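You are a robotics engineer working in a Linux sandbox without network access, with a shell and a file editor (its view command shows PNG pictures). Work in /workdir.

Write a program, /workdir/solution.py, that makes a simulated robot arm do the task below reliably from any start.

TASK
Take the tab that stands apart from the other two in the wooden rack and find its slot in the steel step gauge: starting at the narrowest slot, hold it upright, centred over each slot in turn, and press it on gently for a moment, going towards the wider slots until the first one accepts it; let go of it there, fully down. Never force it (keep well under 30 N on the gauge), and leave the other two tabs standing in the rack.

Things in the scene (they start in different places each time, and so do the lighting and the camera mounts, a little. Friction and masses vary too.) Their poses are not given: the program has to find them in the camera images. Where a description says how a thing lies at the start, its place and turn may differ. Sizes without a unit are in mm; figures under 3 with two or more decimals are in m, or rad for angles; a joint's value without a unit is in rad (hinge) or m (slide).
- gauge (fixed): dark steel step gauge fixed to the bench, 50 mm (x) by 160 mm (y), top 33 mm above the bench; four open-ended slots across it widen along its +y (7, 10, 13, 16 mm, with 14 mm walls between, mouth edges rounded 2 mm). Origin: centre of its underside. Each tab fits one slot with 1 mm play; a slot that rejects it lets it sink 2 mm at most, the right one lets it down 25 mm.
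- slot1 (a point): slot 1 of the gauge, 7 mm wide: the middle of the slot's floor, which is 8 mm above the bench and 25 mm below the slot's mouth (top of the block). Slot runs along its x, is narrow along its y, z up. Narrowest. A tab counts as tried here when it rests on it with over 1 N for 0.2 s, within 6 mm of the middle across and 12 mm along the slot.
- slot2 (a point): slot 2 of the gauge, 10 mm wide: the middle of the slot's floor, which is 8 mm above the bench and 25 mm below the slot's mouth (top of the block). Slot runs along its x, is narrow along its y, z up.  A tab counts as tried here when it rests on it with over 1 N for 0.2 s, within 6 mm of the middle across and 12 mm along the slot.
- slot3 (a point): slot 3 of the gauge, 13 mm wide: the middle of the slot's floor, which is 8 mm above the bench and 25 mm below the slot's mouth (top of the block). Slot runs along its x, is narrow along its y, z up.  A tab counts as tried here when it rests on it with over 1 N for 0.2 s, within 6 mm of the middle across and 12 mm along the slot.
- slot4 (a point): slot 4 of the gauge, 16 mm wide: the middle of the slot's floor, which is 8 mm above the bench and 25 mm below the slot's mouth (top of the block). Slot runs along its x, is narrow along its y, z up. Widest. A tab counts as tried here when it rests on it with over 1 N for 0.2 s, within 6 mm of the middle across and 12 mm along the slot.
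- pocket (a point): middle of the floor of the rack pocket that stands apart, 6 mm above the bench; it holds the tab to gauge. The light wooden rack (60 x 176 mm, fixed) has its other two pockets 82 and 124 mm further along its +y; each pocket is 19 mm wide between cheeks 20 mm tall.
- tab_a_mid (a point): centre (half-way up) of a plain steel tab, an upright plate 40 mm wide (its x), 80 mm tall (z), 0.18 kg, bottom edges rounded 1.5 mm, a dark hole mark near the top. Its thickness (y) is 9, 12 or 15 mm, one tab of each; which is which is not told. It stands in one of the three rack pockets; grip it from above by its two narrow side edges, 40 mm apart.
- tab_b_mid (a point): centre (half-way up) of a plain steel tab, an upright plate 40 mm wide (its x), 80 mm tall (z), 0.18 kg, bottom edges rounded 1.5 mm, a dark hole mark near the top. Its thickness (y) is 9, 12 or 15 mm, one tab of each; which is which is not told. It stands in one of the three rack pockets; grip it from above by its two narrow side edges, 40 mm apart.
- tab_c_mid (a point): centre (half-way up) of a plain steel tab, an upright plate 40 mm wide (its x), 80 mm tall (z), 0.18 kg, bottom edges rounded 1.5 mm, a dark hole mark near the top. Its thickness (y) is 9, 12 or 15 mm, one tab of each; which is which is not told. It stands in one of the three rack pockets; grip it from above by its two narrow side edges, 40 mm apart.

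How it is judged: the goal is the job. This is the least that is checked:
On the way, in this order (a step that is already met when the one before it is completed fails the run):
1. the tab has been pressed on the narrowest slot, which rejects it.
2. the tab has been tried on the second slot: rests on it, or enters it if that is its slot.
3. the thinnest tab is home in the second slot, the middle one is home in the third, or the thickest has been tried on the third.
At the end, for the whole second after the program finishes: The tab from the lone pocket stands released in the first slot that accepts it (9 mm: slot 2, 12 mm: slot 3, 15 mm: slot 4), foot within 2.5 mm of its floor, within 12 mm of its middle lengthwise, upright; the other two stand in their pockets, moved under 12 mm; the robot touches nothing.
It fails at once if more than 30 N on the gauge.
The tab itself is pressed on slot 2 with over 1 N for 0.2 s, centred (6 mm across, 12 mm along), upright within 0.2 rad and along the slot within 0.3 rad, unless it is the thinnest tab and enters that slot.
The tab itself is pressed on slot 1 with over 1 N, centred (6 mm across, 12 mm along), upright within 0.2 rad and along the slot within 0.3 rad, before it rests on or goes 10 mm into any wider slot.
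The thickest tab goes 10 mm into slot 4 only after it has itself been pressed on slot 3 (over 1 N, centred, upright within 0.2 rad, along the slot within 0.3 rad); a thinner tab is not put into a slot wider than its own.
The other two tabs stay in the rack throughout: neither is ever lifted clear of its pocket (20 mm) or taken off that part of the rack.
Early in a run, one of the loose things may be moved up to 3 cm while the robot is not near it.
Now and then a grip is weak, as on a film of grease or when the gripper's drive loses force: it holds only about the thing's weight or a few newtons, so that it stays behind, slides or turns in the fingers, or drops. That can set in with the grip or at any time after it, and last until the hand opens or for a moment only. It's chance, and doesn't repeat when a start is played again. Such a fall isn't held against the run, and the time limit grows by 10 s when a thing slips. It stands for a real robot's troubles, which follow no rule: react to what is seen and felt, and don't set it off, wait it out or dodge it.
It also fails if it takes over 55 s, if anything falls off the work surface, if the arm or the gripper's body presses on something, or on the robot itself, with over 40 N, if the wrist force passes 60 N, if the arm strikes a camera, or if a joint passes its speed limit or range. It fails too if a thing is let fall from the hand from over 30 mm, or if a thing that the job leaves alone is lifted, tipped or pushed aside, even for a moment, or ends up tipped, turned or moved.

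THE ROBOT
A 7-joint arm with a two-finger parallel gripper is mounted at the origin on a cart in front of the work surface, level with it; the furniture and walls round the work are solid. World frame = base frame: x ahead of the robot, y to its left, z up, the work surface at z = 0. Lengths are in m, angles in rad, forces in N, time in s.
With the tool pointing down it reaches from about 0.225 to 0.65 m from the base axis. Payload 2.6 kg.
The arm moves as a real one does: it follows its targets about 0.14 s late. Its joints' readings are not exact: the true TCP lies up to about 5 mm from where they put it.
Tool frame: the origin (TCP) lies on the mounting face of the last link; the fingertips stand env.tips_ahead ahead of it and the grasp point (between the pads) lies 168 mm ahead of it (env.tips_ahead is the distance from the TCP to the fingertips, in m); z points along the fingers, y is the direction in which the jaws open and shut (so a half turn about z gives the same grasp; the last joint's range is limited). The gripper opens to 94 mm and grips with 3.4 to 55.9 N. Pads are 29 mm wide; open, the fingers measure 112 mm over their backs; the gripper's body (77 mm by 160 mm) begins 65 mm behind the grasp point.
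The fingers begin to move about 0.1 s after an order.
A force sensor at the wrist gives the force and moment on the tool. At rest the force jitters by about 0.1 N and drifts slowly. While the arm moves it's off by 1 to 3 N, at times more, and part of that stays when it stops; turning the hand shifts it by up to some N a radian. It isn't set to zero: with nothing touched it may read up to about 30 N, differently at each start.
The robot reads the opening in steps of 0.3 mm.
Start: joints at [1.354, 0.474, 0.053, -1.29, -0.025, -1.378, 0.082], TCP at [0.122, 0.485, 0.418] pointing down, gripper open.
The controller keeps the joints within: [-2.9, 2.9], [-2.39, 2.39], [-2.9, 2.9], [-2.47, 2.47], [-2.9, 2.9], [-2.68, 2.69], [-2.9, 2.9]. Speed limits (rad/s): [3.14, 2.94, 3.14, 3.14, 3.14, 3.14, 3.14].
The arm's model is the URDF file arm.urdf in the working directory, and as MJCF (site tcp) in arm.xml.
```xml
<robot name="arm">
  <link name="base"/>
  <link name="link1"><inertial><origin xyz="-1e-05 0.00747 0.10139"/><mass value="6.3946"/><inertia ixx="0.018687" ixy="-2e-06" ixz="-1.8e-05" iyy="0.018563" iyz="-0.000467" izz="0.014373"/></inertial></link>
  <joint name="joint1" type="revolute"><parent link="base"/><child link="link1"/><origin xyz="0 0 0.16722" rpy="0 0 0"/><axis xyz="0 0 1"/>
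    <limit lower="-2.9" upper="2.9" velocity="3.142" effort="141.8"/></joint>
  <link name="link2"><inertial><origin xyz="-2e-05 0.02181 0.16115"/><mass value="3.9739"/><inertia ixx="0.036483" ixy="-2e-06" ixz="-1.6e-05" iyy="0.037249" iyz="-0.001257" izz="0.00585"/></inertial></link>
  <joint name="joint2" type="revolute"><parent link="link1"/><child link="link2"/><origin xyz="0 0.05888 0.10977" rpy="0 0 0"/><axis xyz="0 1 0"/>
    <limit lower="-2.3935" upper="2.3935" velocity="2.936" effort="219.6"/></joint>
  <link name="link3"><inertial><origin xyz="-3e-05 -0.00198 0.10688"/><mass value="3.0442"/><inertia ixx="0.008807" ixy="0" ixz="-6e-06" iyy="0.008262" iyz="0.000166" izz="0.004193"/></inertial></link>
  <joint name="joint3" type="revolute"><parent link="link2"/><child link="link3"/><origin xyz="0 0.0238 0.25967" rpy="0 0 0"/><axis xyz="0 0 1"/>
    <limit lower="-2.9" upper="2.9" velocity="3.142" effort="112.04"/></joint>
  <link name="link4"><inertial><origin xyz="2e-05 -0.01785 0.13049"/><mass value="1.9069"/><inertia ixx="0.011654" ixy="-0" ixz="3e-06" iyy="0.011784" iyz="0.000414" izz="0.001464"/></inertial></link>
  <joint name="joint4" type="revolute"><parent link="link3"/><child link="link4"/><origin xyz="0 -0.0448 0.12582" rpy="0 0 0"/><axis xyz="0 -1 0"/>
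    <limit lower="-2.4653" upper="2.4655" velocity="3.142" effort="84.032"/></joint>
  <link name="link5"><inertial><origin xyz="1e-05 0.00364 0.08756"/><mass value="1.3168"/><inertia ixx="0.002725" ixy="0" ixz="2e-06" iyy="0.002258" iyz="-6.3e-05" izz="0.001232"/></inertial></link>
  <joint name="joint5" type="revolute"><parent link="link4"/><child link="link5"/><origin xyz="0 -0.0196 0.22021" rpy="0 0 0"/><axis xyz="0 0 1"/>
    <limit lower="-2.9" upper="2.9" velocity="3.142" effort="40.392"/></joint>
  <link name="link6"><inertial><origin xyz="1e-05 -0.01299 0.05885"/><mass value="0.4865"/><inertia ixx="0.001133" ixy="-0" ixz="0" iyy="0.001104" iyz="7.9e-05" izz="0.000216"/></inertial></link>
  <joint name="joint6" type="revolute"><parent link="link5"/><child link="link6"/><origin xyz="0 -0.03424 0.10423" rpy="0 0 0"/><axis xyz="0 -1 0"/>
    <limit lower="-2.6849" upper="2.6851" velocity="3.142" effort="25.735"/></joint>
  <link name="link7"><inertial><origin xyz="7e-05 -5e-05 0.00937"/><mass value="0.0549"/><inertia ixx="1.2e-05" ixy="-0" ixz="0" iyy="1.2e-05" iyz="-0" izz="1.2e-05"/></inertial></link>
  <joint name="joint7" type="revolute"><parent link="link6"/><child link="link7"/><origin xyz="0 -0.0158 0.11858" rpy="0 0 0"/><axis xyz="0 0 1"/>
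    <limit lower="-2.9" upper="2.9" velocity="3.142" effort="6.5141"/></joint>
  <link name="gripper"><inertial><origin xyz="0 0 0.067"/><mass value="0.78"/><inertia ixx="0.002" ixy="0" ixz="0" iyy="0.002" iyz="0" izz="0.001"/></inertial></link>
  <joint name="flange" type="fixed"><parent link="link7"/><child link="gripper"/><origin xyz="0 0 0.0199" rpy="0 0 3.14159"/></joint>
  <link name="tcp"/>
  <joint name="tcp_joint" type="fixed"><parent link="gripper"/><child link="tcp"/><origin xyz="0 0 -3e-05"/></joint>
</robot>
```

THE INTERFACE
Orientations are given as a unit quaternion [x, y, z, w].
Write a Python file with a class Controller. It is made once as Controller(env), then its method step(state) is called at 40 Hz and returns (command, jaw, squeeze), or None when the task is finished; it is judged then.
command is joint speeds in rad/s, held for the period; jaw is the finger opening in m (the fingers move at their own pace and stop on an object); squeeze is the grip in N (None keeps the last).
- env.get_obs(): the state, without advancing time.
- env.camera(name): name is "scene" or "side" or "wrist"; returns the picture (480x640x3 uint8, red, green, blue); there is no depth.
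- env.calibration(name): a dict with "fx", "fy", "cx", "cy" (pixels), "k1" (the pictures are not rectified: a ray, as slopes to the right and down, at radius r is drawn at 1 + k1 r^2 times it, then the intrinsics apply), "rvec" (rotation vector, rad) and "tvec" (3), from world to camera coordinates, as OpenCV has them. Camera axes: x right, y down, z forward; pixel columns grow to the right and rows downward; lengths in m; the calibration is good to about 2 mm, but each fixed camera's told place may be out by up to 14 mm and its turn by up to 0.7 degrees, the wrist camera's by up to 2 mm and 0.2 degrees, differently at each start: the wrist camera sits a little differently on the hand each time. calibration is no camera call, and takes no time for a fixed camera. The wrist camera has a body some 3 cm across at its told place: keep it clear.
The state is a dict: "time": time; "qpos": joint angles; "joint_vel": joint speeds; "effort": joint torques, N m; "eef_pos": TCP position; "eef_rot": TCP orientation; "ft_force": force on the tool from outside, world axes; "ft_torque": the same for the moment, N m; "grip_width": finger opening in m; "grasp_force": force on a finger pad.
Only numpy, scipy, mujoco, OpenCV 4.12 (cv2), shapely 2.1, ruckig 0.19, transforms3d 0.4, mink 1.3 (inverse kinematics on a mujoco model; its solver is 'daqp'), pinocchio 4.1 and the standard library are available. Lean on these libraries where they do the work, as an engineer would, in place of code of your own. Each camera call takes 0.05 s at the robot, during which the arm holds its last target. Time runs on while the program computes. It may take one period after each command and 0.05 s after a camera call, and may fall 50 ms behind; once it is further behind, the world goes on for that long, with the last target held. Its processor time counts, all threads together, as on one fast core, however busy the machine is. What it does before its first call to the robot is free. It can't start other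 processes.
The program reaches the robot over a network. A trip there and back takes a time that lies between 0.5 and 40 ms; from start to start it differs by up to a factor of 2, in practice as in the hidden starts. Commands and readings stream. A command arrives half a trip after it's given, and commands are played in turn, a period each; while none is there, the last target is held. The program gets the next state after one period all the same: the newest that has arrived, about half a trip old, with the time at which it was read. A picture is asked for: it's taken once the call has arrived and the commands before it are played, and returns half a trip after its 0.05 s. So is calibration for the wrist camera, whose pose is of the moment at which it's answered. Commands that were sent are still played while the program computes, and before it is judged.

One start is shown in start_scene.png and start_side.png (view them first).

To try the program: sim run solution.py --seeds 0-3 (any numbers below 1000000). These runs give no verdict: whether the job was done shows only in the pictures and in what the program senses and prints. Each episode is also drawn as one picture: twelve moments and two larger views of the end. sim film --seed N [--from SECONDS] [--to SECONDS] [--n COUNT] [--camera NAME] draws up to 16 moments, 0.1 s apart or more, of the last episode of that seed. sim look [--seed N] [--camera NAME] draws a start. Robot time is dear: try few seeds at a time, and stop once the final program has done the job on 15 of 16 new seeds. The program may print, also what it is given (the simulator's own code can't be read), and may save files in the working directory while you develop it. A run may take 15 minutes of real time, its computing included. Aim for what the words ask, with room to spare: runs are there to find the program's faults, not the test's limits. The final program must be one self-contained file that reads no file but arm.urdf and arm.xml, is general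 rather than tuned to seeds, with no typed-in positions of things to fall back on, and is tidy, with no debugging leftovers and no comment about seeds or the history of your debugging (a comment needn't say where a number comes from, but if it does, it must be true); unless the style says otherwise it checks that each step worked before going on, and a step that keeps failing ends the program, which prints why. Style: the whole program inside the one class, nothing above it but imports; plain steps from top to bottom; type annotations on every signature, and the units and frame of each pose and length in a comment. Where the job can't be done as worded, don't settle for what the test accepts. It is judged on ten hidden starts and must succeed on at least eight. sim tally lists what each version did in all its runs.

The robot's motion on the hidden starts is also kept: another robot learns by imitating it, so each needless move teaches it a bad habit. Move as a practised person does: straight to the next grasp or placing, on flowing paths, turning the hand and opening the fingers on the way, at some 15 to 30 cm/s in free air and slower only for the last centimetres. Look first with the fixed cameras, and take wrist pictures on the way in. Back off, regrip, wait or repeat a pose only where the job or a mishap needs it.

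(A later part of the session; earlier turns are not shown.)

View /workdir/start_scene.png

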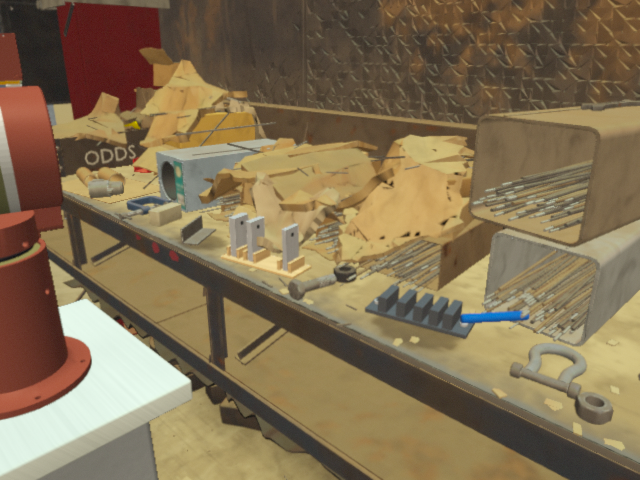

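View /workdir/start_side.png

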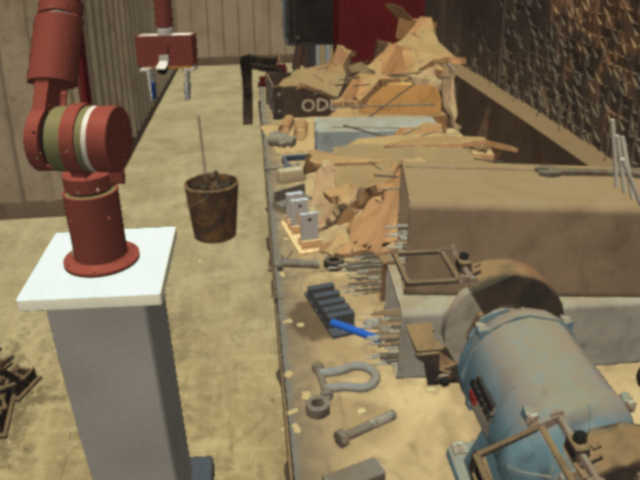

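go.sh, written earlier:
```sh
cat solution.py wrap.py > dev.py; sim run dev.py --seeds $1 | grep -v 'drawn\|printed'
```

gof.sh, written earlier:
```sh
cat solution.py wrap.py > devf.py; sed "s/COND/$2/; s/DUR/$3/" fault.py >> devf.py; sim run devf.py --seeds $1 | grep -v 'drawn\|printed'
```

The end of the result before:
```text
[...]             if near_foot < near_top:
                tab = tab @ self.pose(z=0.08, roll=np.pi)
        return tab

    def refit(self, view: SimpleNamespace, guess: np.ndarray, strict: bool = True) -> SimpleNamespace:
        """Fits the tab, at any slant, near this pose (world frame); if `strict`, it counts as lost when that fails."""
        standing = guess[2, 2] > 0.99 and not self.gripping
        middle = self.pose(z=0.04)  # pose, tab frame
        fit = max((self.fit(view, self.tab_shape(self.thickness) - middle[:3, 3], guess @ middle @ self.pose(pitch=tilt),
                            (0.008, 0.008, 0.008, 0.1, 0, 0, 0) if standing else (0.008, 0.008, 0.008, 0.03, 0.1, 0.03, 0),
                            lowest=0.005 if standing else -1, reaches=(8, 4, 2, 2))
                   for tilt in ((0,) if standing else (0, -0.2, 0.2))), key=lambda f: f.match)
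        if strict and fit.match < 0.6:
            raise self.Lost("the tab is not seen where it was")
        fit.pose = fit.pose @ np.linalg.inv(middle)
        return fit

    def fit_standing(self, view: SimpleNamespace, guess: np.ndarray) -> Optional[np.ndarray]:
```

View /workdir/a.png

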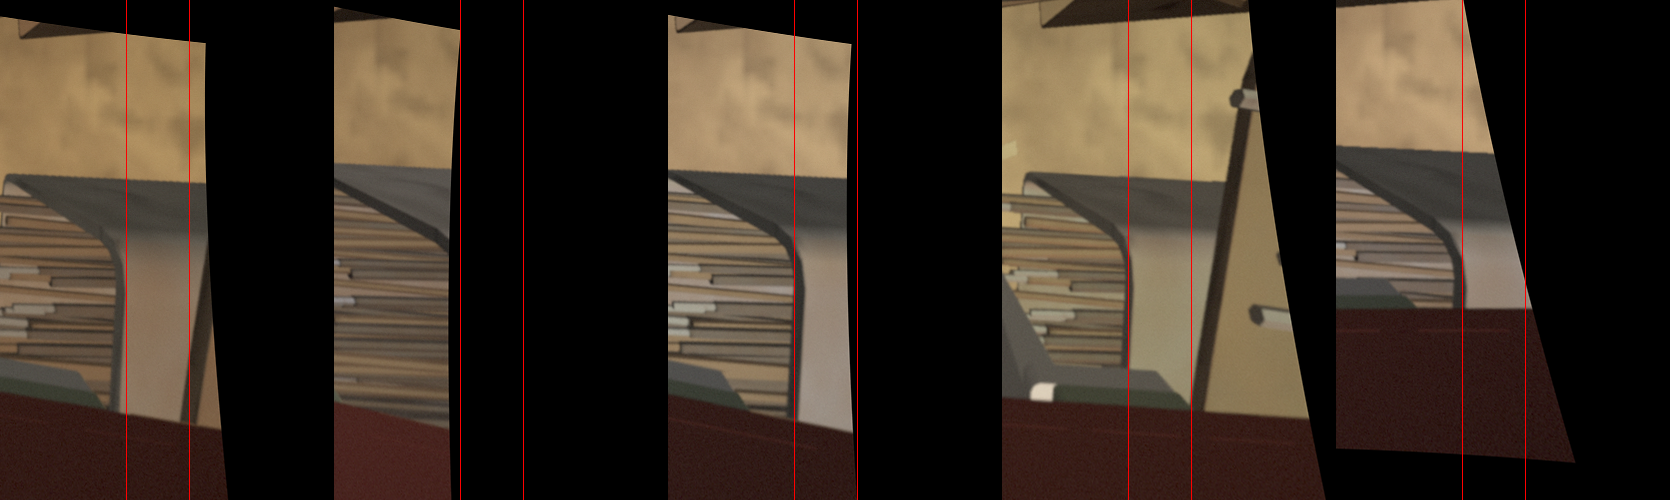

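```bash
cd /workdir && sed -n 1,520p solution.py
```

```bash
cd /workdir && sed -n 520,1010p solution.py; cat go.sh gof.sh; sim tally | tail -40
```

```text
import itertools
from collections import deque
from types import SimpleNamespace
from typing import Any, Callable, Generator, Iterable, Optional, Sequence

import cv2
import mink
import mujoco
import numpy as np
import ruckig
from scipy.spatial.transform import Rotation


class Controller:
    """Takes the lone tab from the rack and tries it on the gauge's slots until one accepts it.

    Units are m, rad, N and s, and px in pictures. A pose is a 4x4 matrix. The frames are:
      world  the robot's base frame, as the joint readings put it
      hand   origin at the grasp point, x along the jaws' travel, y towards the wrist camera, z towards the wrist
      tab    origin at the middle of its foot, x along its width, y through its thickness, z towards its top
      gauge  origin at the middle of its underside, x along the slots, y towards the wider slots, z up
    A shape is an array of boxes, each a low and a high corner (m, in the thing's own frame).
    The steps are generators: each `yield` lets one control period pass.
    """

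    Steps = Generator[None, None, Any]

    class Lost(Exception):
        """The tab is no longer where the program takes it to be."""

    PERIOD = 0.025  # s
    PICTURE_AGE = 0.058  # s, from taking a picture to the first state after it
    HAND_IN_TOOL = np.array([[0, 1, 0, 0], [1, 0, 0, 0], [0, 0, -1, 0.168], [0, 0, 0, 1]])  # pose, tool frame, m

    SLOT_WIDTHS = (0.007, 0.010, 0.013, 0.016)  # m
    SLOT_MIDDLES = (-0.0405, -0.018, 0.0075, 0.036)  # m, gauge y
    MOUTH = 0.033  # m, gauge z
    SLOT_DEPTH = 0.025  # m
    ENTERED = 0.003  # m below the mouth: deeper than a rejected tab can sink
    GAUGE = np.array([[[-0.025, -0.080, 0], [0.025, 0.080, 0.008]]]  # shape: the base and five walls
                     + [[[-0.025, y - 0.007, 0.008], [0.025, y + 0.007, 0.033]]
                        for y in (-0.051, -0.030, -0.006, 0.021, 0.051)])
    POCKET_FLOOR = 0.006  # m, world z
    TAB_ROW = np.array([[[-0.02, y - 0.006, 0.015], [0.02, y + 0.006, 0.08]]  # shape: all three, lone tab's frame
                        for y in (0, 0.082, 0.124)])
    THICKNESSES = (0.009, 0.012, 0.015)  # m
    TAB_TOP = np.array([0, 0, 0.08])  # m, tab frame
    CORNERS = np.array(list(itertools.product((0, 1), repeat=3)))  # picks a box's eight corners

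    RACK = np.array([[[-0.03, -0.026, -0.006], [0.03, 0.15, 0.02]],  # shape: rack and other two tabs, lone tab's frame
                     [[-0.02, 0.074, 0], [0.02, 0.132, 0.08]]])
    BODY = np.array([[[-0.08, -0.0385, 0.065], [0.08, 0.0385, 0.168]],  # shape: gripper body, camera, wrist; hand frame
                     [[-0.02, 0.03, 0.13], [0.02, 0.085, 0.168]],
                     [[-0.05, -0.05, 0.168], [0.05, 0.05, 0.35]]])
    FINGERTIP = (0.0145, -0.011)  # m, hand y and z of a fingertip's corner
    DUCTS_X, DUCTS_Y = 0.587, -0.25  # m, world: the solid ducts on the bench lie beyond this x and below this y

    GRIP_HEIGHT = 0.064  # m, tab z of the grasp point; keeps the gripper's body above the lower duct
    CARRY_HEIGHT = 0.062  # m, world z of the tab's foot
    WIDE, NARROW = 0.066, 0.050  # m between the pads: for reaching over the tab, and for letting go
    SQUEEZE, SOFT_SQUEEZE = 40.0, 8.0  # N
    TOUCH, PRESS = 2.0, 5.0  # N: taken as contact, and aimed at when pressing
    TRIES = 4

    def __init__(self, env: Any) -> None:
        cv2.setNumThreads(1)
        model = mujoco.MjModel.from_xml_path("arm.xml")
        self.arm = mink.Configuration(model)  # the joint targets sent so far
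        self.reach = mink.FrameTask("tcp", "site", position_cost=1.0, orientation_cost=0.5)
        self.elbow = mink.PostureTask(model, cost=[0, 0, 0.05, 0, 0, 0, 0])
        self.limits = [mink.ConfigurationLimit(model, min_distance_from_limits=0.03),
                       mink.VelocityLimit(model, {f"joint{i}": 2.2 for i in range(1, 8)})]

        self.env = env
        self.state = env.get_obs()
        self.arm.update(self.state["qpos"])
        self.elbow.set_target(self.state["qpos"])
        self.forces = deque([self.state["ft_force"]], maxlen=10)  # N, world axes
        self.lens = env.calibration("wrist")
        self.mount = np.linalg.inv(self.hand()) @ self.camera_pose(self.lens)  # pose of the wrist camera, hand frame

        # The hand's path runs in x, y, z (m) and yaw, roll, pitch (rad), world frame; z keeps its own pace.
        self.planner = ruckig.Ruckig(6, self.PERIOD)
        self.path, self.next = ruckig.InputParameter(6), ruckig.OutputParameter(6)
        self.goal = self.path.current_position = self.vector(self.hand())
        self.path.max_acceleration = [0.7, 0.7, 0.8, 3, 3, 3]  # m/s^2, rad/s^2
        self.path.max_jerk = [5, 5, 7, 20, 20, 20]  # m/s^3, rad/s^3
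        together, alone = ruckig.Synchronization.Time, ruckig.Synchronization.No
        self.path.per_dof_synchronization = [together, together, alone, together, together, together]
        self.climb = 0.15  # m/s, speed limit along world z
        self.jaw, self.squeeze = self.state["grip_width"], self.SQUEEZE  # m, N

        self.gauge = np.eye(4)  # pose, world frame; set by survey
        self.pocket = np.eye(4)  # pose of the tab in its pocket, world frame; set by survey, refined by approach
        self.bench: Optional[float] = None  # m, world z of the bench, going by where the tab's foot stood
        self.grip = np.eye(4)  # pose of the held tab, hand frame; set by close_on
        self.seen = np.eye(4)  # the same without the range correction, as the camera shows it; set by close_on
        self.gripping, self.catches = False, 0
        self.zero = self.state["ft_force"]  # N, world axes: the reading with the tab hanging free
        self.thickness = self.THICKNESSES[1]  # m; measured by close_on
        self.job = self.do_job()

    def step(self, state: dict) -> Optional[tuple]:
        self.state = state
        self.forces.append(state["ft_force"])
        try:
            if self.gripping and state["grip_width"] < 0.034:
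                self.job.throw(self.Lost("the tab has left the fingers"))
            else:
                next(self.job)
        except StopIteration:
            return None
        except RuntimeError as why:
            print(f"Stopped at {state['time']:.1f} s: {why}")
            return None
        return self.joint_speeds(), self.jaw, self.squeeze

    # ---------------------------------------------------------------- the job

    def do_job(self) -> Steps:
        self.survey()
        yield from self.approach()
        tab, slot = self.pocket, 0  # pose of the standing tab, world frame; index of the slot to try next
        for _ in range(self.TRIES):
            try:
                if tab is None:
                    tab = yield from self.recover()
                    if self.is_home(tab, slot):
                        break
                yield from self.close_on(tab)
                yield from self.lift(0.035, check_at=0.005)
                yield from self.carry_to(slot)
                while not (yield from self.try_slot(slot)):
                    slot += 1
                    yield from self.hop_to(slot)
                yield from self.let_go(slot)
                break
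            except self.Lost as mishap:
                print(f"At {self.state['time']:.1f} s {mishap}; looking for it.")
                tab = None
        else:
            raise RuntimeError("the tab keeps getting lost")
        print(f"The {self.thickness * 1000:.0f} mm tab stands in slot {slot + 1}.")

    def survey(self) -> None:
        """Finds the gauge and the lone tab roughly, with the fixed cameras."""
        for _ in range(self.TRIES):
            scene, side = self.look_fixed("scene"), self.look_fixed("side")
            gauge = self.find_on_bench(scene, side, self.GAUGE, 0.0, np.pi)
            row = self.find_on_bench(scene, side, self.TAB_ROW, self.POCKET_FLOOR, 2 * np.pi)
            if gauge is not None and row is not None:
                ways = self.turned(gauge, self.GAUGE, (0, np.pi))
                self.gauge, self.pocket = max(ways, key=lambda way: self.gauge_match(scene, way)), row
                return
        raise RuntimeError("the fixed cameras do not show both the gauge and the tabs")

    def approach(self) -> Steps:
        """Flies to just above the lone tab, finding it exactly on the way in."""
        self.jaw = self.WIDE
        self.aim(self.facing(self.pocket) @ self.pose(z=0.17), climb=0.038)
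        yield from self.until_within(across=0.035)
        self.locate_row(self.look())
        for _ in range(self.TRIES):
            self.aim(self.facing(self.pocket) @ self.pose(z=0.11), climb=0.08)
            yield from self.until_within(across=0.006, height=0.035)
            tab = self.find_in_pocket(self.look())
            if tab is None:
                self.aim(self.facing(self.pocket) @ self.pose(z=0.17))
                yield from self.settle()
                self.locate_row(self.look())
                continue
            correction, self.pocket = np.linalg.norm((tab - self.pocket)[:2, 3]), tab  # m
            if correction < 0.009:
                return
        raise RuntimeError("the wrist camera does not show the lone tab")

    def close_on(self, tab: np.ndarray) -> Steps:
        """Grips the tab that stands at this pose (world frame), and measures it in the fingers."""
        self.aim(self.facing(tab) @ self.pose(z=self.GRIP_HEIGHT), climb=0.12)
        yield from self.until_within(across=0.001, height=0.002)
        if self.jaw < self.WIDE:  # the fingers would otherwise get there before the arm
            yield from self.settle()
        yield from self.close_hand()
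        view = self.look()
        guess = view.hand @ self.pose(*(np.linalg.inv(view.hand) @ tab)[:3, 3] * (0, 1, 1))  # centred by the jaws
        fit = self.fit(view, self.tab_shape(self.thickness), guess, (0.003, 0.003, 0.002, 0.02, 0.002, 0, 0.1),
                       lowest=0.035, reaches=(8, 4, 2, 2))
        if fit.match < 0.55:
            raise self.Lost("the tab is not seen between the fingers")
        self.set_thickness(self.thickness * fit.stretch)
        self.grip = self.seen = self.pose(*(np.linalg.inv(view.hand) @ fit.pose)[:3, 3])  # the pads square it
        floor = self.POCKET_FLOOR if self.is_over(tab, self.RACK, self.pocket) else 0.0  # m above the bench
        self.bench = None if self.is_over(tab, self.GAUGE, self.gauge) else self.tab()[2, 3] - floor

    def lift(self, height: float, check_at: float) -> Steps:
        """Starts the tab `height` m up (world z), and checks after `check_at` m that it is coming along."""
        for _ in range(self.TRIES):
            rest = self.tab()  # pose, world frame
            self.goal[2], self.climb = self.hand()[2, 3] + height, 0.06
            yield from self.until(lambda: self.tab()[2, 3] > rest[2, 3] + check_at, "the hand does not rise")
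            if self.track(self.look()) < 0.001 and self.state["grasp_force"] > self.SQUEEZE / 2:
                return
            self.goal[2] = min(self.goal[2], self.path.current_position[2] + 0.006)
            yield from self.settle()
            self.track(self.look())
            if self.on_mouth(rest) and self.depth() < -0.002:
                return  # it hangs clear after all, and that is safer than letting go of it here
            yield from self.regrip(rest)
        raise RuntimeError("the tab keeps slipping as it is lifted")

    def carry_to(self, slot: int) -> Steps:
        """Carries the tab to just above the slot, looking on the way in."""
        self.goal[2] += self.CARRY_HEIGHT - (self.pose(*self.goal) @ self.grip)[2, 3]
        self.climb = 0.16
        # With the arm's lag, the foot is then clear of the pocket's cheeks before it starts across.
        yield from self.until(lambda: self.depth() < 0.012, "the hand does not rise")
        self.aim_tab(self.slot(slot, self.CARRY_HEIGHT - self.MOUTH))
        yield from self.wait(0.4)
        self.measure_grip(self.look())
        for _ in range(self.TRIES):
            self.aim_tab(self.slot(slot, self.CARRY_HEIGHT - self.MOUTH))
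            yield from self.until_within(across=0.02)
            view = self.look()
            self.track(view)
            guesses = self.turned(self.gauge, self.GAUGE, np.linspace(-0.1, 0.1, 5))
            if not self.locate_gauge(view, self.search(self.masked(view), self.GAUGE, guesses, 0.05)[1]):
                self.gauge[:3, 3] -= 0.02 * self.hand()[:3, 1]  # the camera sees more of it from further on
                yield from self.wait(0.2)
                continue
            self.aim_tab(self.slot(slot, 0.006), climb=0.045)
            yield from self.until_within(across=0.0005, height=0.002)
            view = self.look()
            self.track(view)
            if self.locate_gauge(view, self.gauge):
                if self.bench is not None:  # the gauge stands on the same bench as the rack
                    self.correct_range(self.gauge[2, 3] - self.bench)
                    self.bench = None
                self.aim_tab(self.slot(slot, 0.002))
                if np.hypot(*self.remaining()[:2]) < 0.005:
                    return
        raise RuntimeError("the wrist camera does not show the gauge")

    def try_slot(self, slot: int) -> Steps:
        """Presses the tab on the slot. Returns True if it went fully down, False if the slot rejects it.

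        The tab's measured thickness tells a rejection from a tab that has merely caught on the mouth.
        """
        too_thick = self.thickness > self.SLOT_WIDTHS[slot]
        for _ in range(self.TRIES):
            yield from self.until_within(across=0.001, height=0.001)
            if self.depth() < 0:
                self.zero = np.median(self.forces, axis=0)
            slip = 0.0  # m
            if self.depth() < self.ENTERED:
                felt = yield from self.press(self.slot(slot, 0), patience=0.3 if too_thick else 1.2)
                slip += self.track(self.look())
                off = np.linalg.inv(self.slot(slot, 0)) @ self.tab()  # pose, from where it should be
                if too_thick and abs(off[1, 3]) < 0.003 and self.lean() < 0.1 and self.depth() > -0.003:
                    self.correct_range(self.depth() - self.sinkage(slot))
                    if felt:
                        return False
            if self.depth() >= self.ENTERED and not too_thick:
                room = (self.hand() - self.tab())[2, 3] - 0.02  # m, before the fingertips would meet the gauge
                felt = yield from self.press(self.slot(slot, -min(self.SLOT_DEPTH, room)), patience=1.2)
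                self.track(self.look())
                if felt and self.depth() > self.SLOT_DEPTH - 0.003:
                    return True
            if slip > 0.001 or self.depth() >= self.ENTERED:
                yield from self.regrip(self.tab())
            if self.depth() < self.ENTERED:
                yield from self.lift(0.007, check_at=0.002)
                self.aim_tab(self.slot(slot, 0.005))
                yield from self.settle()
                self.locate_gauge(self.look(), self.gauge)
                self.aim_tab(self.slot(slot, 0.003))
        raise RuntimeError(f"the tab will neither rest on slot {slot + 1} nor go down it")

    def press(self, rest: np.ndarray, patience: float) -> Steps:
        """Lowers the tab gently towards the pose `rest` (world frame), yielding to sideways forces.

        Returns True once it has been held up for `patience` s (less on a slot's floor), or False if it passes
        `rest` by 4.5 mm without that.
        """
        resting, speed = 0.0, 0.0  # s; m/s, downwards
        for _ in range(round(8 / self.PERIOD)):
            force = self.state["ft_force"] - self.zero  # N, world axes
            gap = self.tab()[2, 3] - rest[2, 3]  # m
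            if force[2] < self.TOUCH:
                lead = self.hand()[2, 3] - self.path.current_position[2]  # m, of the path below the hand
                resting, speed = 0.0, min(max(speed, 0) + 0.006, 0.025 if gap - max(lead, 0) > 0.004 else 0.006)
                if gap > 0.001 and self.depth() < 0 and force[2] < 1:
                    self.zero = self.zero + 0.15 * force
            else:
                if resting == 0:
                    self.nudge([0, 0, 0.06 * speed])  # the target runs ahead of the arm: take some of that back
                resting, speed = resting + self.PERIOD, np.clip(0.0005 * (self.PRESS - force[2]), -0.01, 0.002)
            push = force @ rest[:3, 1]  # N, through the tab's thickness
            give = rest[:3, 1] * np.clip(0.0008 * (push - np.clip(push, -1.2, 1.2)), -0.003, 0.003) * self.PERIOD  # m
            self.gauge[:3, 3] += give
            self.nudge(give - [0, 0, speed * self.PERIOD])
            if resting > (0.15 if self.depth() > self.SLOT_DEPTH - 0.003 else patience):
                return True
            if gap < -0.0045:
                break
            yield
        return False

    def hop_to(self, slot: int) -> Steps:
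        """Lifts the tab off the slot before this one and moves it over this one."""
        yield from self.lift(0.007, check_at=0.002)
        self.aim_tab(self.slot(slot, 0.005))
        yield from self.until_within(across=0.002)
        self.aim_tab(self.slot(slot, 0.0025))

    def let_go(self, slot: int) -> Steps:
        """Opens the hand, draws it up, and checks that the tab stands in the slot."""
        tab = self.hand() @ self.seen  # pose, world frame
        yield from self.open_hand()
        self.goal[2] += 0.05
        self.climb = 0.15
        yield from self.until_within(height=0.001)
        yield from self.wait(0.15)
        tab = self.fit_standing(self.look(), tab)
        if tab is None or not self.is_home(tab, slot):
            raise self.Lost(f"the tab is not seen in slot {slot + 1}")

    def close_hand(self) -> Steps:
        """Closes the fingers on the tab's width, anew if they do not squeeze properly."""
        for _ in range(self.TRIES):
            self.jaw = 0.0
            for _ in range(round(0.8 / self.PERIOD)):
                yield
                if self.at_tab_width() and self.state["grasp_force"] > 0.7 * self.squeeze:
                    self.gripping = True
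                    return
            if not self.at_tab_width():
                raise self.Lost("the fingers have missed the tab")
            yield from self.open_hand()
        raise RuntimeError("the fingers do not squeeze")

    def open_hand(self) -> Steps:
        self.jaw, self.gripping = self.NARROW, False
        yield from self.until(lambda: self.state["grip_width"] > self.NARROW - 0.003, "the hand does not open")

    # ---------------------------------------------------------------- mishaps

    def regrip(self, rest: np.ndarray) -> Steps:
        """Stands the slipping tab upright where it rested (pose, world frame), and grips it anew."""
        print(f"At {self.state['time']:.1f} s the tab has slipped; gripping it anew.")
        if self.tab()[2, 3] > rest[2, 3] + 0.002:
            yield from self.set_down(rest)
            self.track(self.look())
        for _ in range(self.TRIES):
            if self.lean() > 0.03:
                self.aim_tab(self.upright(self.tab()), climb=0.05)
                yield from self.settle()
                self.track(self.look())
        tab = self.upright(self.hand() @ self.seen)
        if self.on_mouth(rest):
            yield from self.catch_again(tab)
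            return
        yield from self.open_hand()
        tab = self.fit_standing(self.look(), tab)
        if tab is None:
            raise self.Lost("the tab does not stand where it was set down")
        self.jaw = self.opening_at(tab)
        yield from self.close_on(tab)

    def set_down(self, rest: np.ndarray) -> Steps:
        """Lowers the hanging tab, upright, until it stands at the pose `rest` (world frame)."""
        self.aim_tab(self.pose(z=min(self.tab()[2, 3] - rest[2, 3], 0.02)) @ self.upright(rest), climb=0.08)
        yield from self.settle()
        self.zero = np.median(self.forces, axis=0)
        yield from self.press(rest, patience=0.05)

    def catch_again(self, tab: np.ndarray) -> Steps:
        """Opens and shuts the fingers before the tab (pose, world frame) can topple off a slot's rounded mouth."""
        self.catches += 1
        self.jaw, self.gripping = self.NARROW, False
        yield from self.wait(self.PERIOD * (1 + self.catches))  # wider each time that it has not helped
        self.jaw = 0.0
        yield from self.wait(0.25)
        yield from self.close_hand()
        view = self.look()
        fit = max((self.fit(view, self.tab_shape(self.thickness), tab @ self.pose(pitch=lean),
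                            (0.003, 0.0007, 0.001, 0.004, 0.002, 0.05, 0), lowest=0.045, reaches=(8, 4, 2, 2))
                   for lean in np.linspace(-0.3, 0.3, 13)), key=lambda f: f.match)
        if fit.match < 0.85 or np.linalg.norm((fit.pose - tab)[:3, 3]) > 0.005:
            raise self.Lost("the tab has toppled")
        self.update_grip(np.linalg.inv(view.hand) @ fit.pose)

    def recover(self) -> Steps:
        """Finds the lost tab, stands it up if it lies, and hovers over it. Returns its pose (world frame)."""
        self.jaw, self.squeeze, self.gripping = self.NARROW, self.SQUEEZE, False
        yield from self.halt()
        above = self.facing(self.pose(*self.goal[:2], 0.19, self.goal[3]))  # pose of the hand, world frame
        self.goal[2], self.climb = above[2, 3], 0.2
        yield from self.until_within(height=0.04)
        for shift in (0, 0.09, -0.09):
            self.aim(self.pose(y=shift) @ above)
            yield from self.settle()
            tab = self.find_lost(self.look())
            if tab is not None:
                break
        else:
            raise RuntimeError("the tab is nowhere in sight, or lies so that its edges cannot be gripped")
        if tab[2, 2] < 0.9:
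            return (yield from self.stand_up(tab))
        self.jaw = self.opening_at(tab)
        self.aim(self.facing(tab) @ self.pose(z=0.11), climb=0.12)
        yield from self.settle()
        return self.refit(self.look(), tab).pose

    def stand_up(self, tab: np.ndarray) -> Steps:
        """Takes the lying tab (pose, world frame) with a slanted hand and stands it on the bench; returns that pose."""
        tab, slant, spot = self.plan_stand_up(tab)
        self.jaw = self.opening_at(tab)
        self.aim(self.pose(z=0.08) @ self.slanted_grasp(tab, slant), climb=0.06)
        yield from self.settle()
        tab = self.refit(self.look(), tab).pose
        grasp = self.slanted_grasp(tab, slant)  # pose of the hand, world frame
        self.grip = np.linalg.inv(grasp) @ tab
        self.aim(self.pose(z=0.008) @ grasp, climb=0.1)
        yield from self.settle()
        self.zero = np.median(self.forces, axis=0)
        if (yield from self.press(self.pose(z=0.005) @ tab, patience=0)):
            self.nudge([0, 0, 0.002])

        self.squeeze = self.SOFT_SQUEEZE  # the fingers may meet the gauge in place of the tab
        for _ in range(self.TRIES):
            self.jaw = 0.0
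            yield from self.wait(0.6)
            if self.at_tab_width():
                break
            self.jaw, too_low = self.opening_at(tab), self.state["grip_width"] > 0.04
            yield from self.wait(0.4)
            self.nudge([0, 0, 0.0025 if too_low else -0.0025])
        self.squeeze = self.SQUEEZE
        yield from self.close_hand()

        self.grip = np.linalg.inv(self.hand()) @ tab
        self.goal[2], self.climb = 0.15, 0.12
        yield from self.until_within(height=0.04)
        self.aim_tab(self.pose(z=0.07) @ spot)
        yield from self.until_within(across=0.01)
        view = self.look()
        self.grip = self.seen = np.linalg.inv(view.hand) @ self.refit(view, view.hand @ self.grip).pose
        yield from self.set_down(spot)
        tab = self.upright(self.tab())
        yield from self.open_hand()
        self.goal[2], self.climb = self.goal[2] + 0.08, 0.15
        yield from self.until_within(height=0.015)
        self.jaw = self.opening_at(tab)
        self.aim(self.facing(tab) @ self.pose(z=0.115))
        yield from self.settle()
        tab = self.find_lost(self.look())
        if tab is None or tab[2, 2] < 0.9:
            raise self.Lost("the tab has not stayed upright")
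        return tab

    def plan_stand_up(self, tab: np.ndarray) -> tuple[np.ndarray, float, np.ndarray]:
        """Chooses how to stand up the lying tab (pose, world frame) within reach and clear of everything.

        Returns its pose or half turn, the hand's slant to it (rad), and the pose to stand it at (world frame).
        """
        between = np.linspace(self.gauge[:2, 3], self.pocket[:2, 3], 11)  # m, world frame
        places = sorted([self.apply(tab, self.TAB_TOP / 2)[:2], *between], key=lambda p: np.linalg.norm(p - tab[:2, 3]))
        for share, way in itertools.product((0.5, 0.62, 0.4, 0.75), (tab, tab @ self.pose(yaw=np.pi))):
            slant = share * np.arctan2(-way[2, 1], way[2, 2])
            grasp = self.slanted_grasp(way, slant)
            if not (self.is_clear(grasp) and self.can_reach([grasp])):
                continue
            for turn, place in itertools.product((0, 0.5, -0.5, 1, -1, 1.5, -1.5), places):
                spot = self.pose(*place, 0, self.vector(grasp)[3] + turn)
                hand = spot @ np.linalg.inv(way) @ grasp
                if (self.is_clear(hand) and self.is_clear(spot, np.array([[[-0.04, -0.02, 0.011], [0.04, 0.02, 0.08]]]))
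                        and self.can_reach([grasp, hand, self.facing(spot) @ self.pose(z=0.115)])):
                    return way, slant, spot
        raise RuntimeError("the fallen tab lies where the hand cannot stand it up")

    def slanted_grasp(self, tab: np.ndarray, slant: float) -> np.ndarray:
        """The hand's pose with its lower fingertip corner 3 mm above the underside of the lying tab (world frame)."""
        corner = tab @ self.pose(y=np.sign(tab[2, 1]) * (0.003 - self.thickness / 2), z=0.052, pitch=slant)
        return corner @ self.pose(y=np.sign(corner[2, 1]) * self.FINGERTIP[0], z=-self.FINGERTIP[1])

    def is_clear(self, pose: np.ndarray, shape: np.ndarray = BODY) -> bool:
        """Whether the shape at this pose (world frame) keeps 1 cm from the bench, gauge and rack, and off the ducts."""
        shares = np.array(list(itertools.product(np.linspace(0, 1, 6), repeat=3)))
        points = self.apply(pose, np.vstack([low + shares * (high - low) for low, high in shape]))  # m, world frame
        for thing, thing_pose in ((self.GAUGE, self.gauge), (self.RACK, self.pocket)):
            local = self.apply(np.linalg.inv(thing_pose), points)[:, None]
            if ((local > thing[:, 0] - 0.01) & (local < thing[:, 1] + 0.01)).all(-1).any():
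                return False
        return points[:, 2].min() > 0.01 and not ((points[:, 0] > self.DUCTS_X) & (points[:, 1] < self.DUCTS_Y)).any()

    def can_reach(self, hands: Sequence[np.ndarray]) -> bool:
        """Whether the arm can take the hand through these poses (world frame) in turn."""
        arm, start = mink.Configuration(self.arm.model, self.arm.q), self.goal
        for hand in hands:
            for point in [*np.linspace(start, self.vector(hand), 30)] + 5 * [self.vector(hand)]:
                self.move_joints(arm, point, 0.1)
            if np.linalg.norm(self.reach.compute_error(arm)) > 0.001 or abs(arm.q[3]) < 0.3:  # or the elbow is straight
                return False
            start = self.vector(hand)
        return True

    def track(self, view: SimpleNamespace) -> float:
        """Follows the tab's sliding and turning in the fingers; returns how far (m) its foot has moved in them."""
        pads = self.pose(z=0.066)  # pose of the middle of the pads' contact, tab frame
        shape = self.tab_shape(self.thickness) - pads[:3, 3]

        def fit_from(slide: float, turn: Optional[float] = None) -> SimpleNamespace:
            """Fits the top part of a tab that has only slid (m), or the whole of one that has turned (rad) too."""
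            guess = view.hand @ self.seen @ pads @ self.pose(z=slide, pitch=turn or 0)
            freedom = (0.003, 0, 0.005, 0.004, 0.002, 0 if turn is None else 0.05, 0)
            fit = self.fit(view, shape, guess, freedom, lowest=-0.021 if turn is None else -1, reaches=(5, 3, 2))
            fit.pose = np.linalg.inv(view.hand) @ fit.pose @ np.linalg.inv(pads)
            return fit

        fit = fit_from(0)
```

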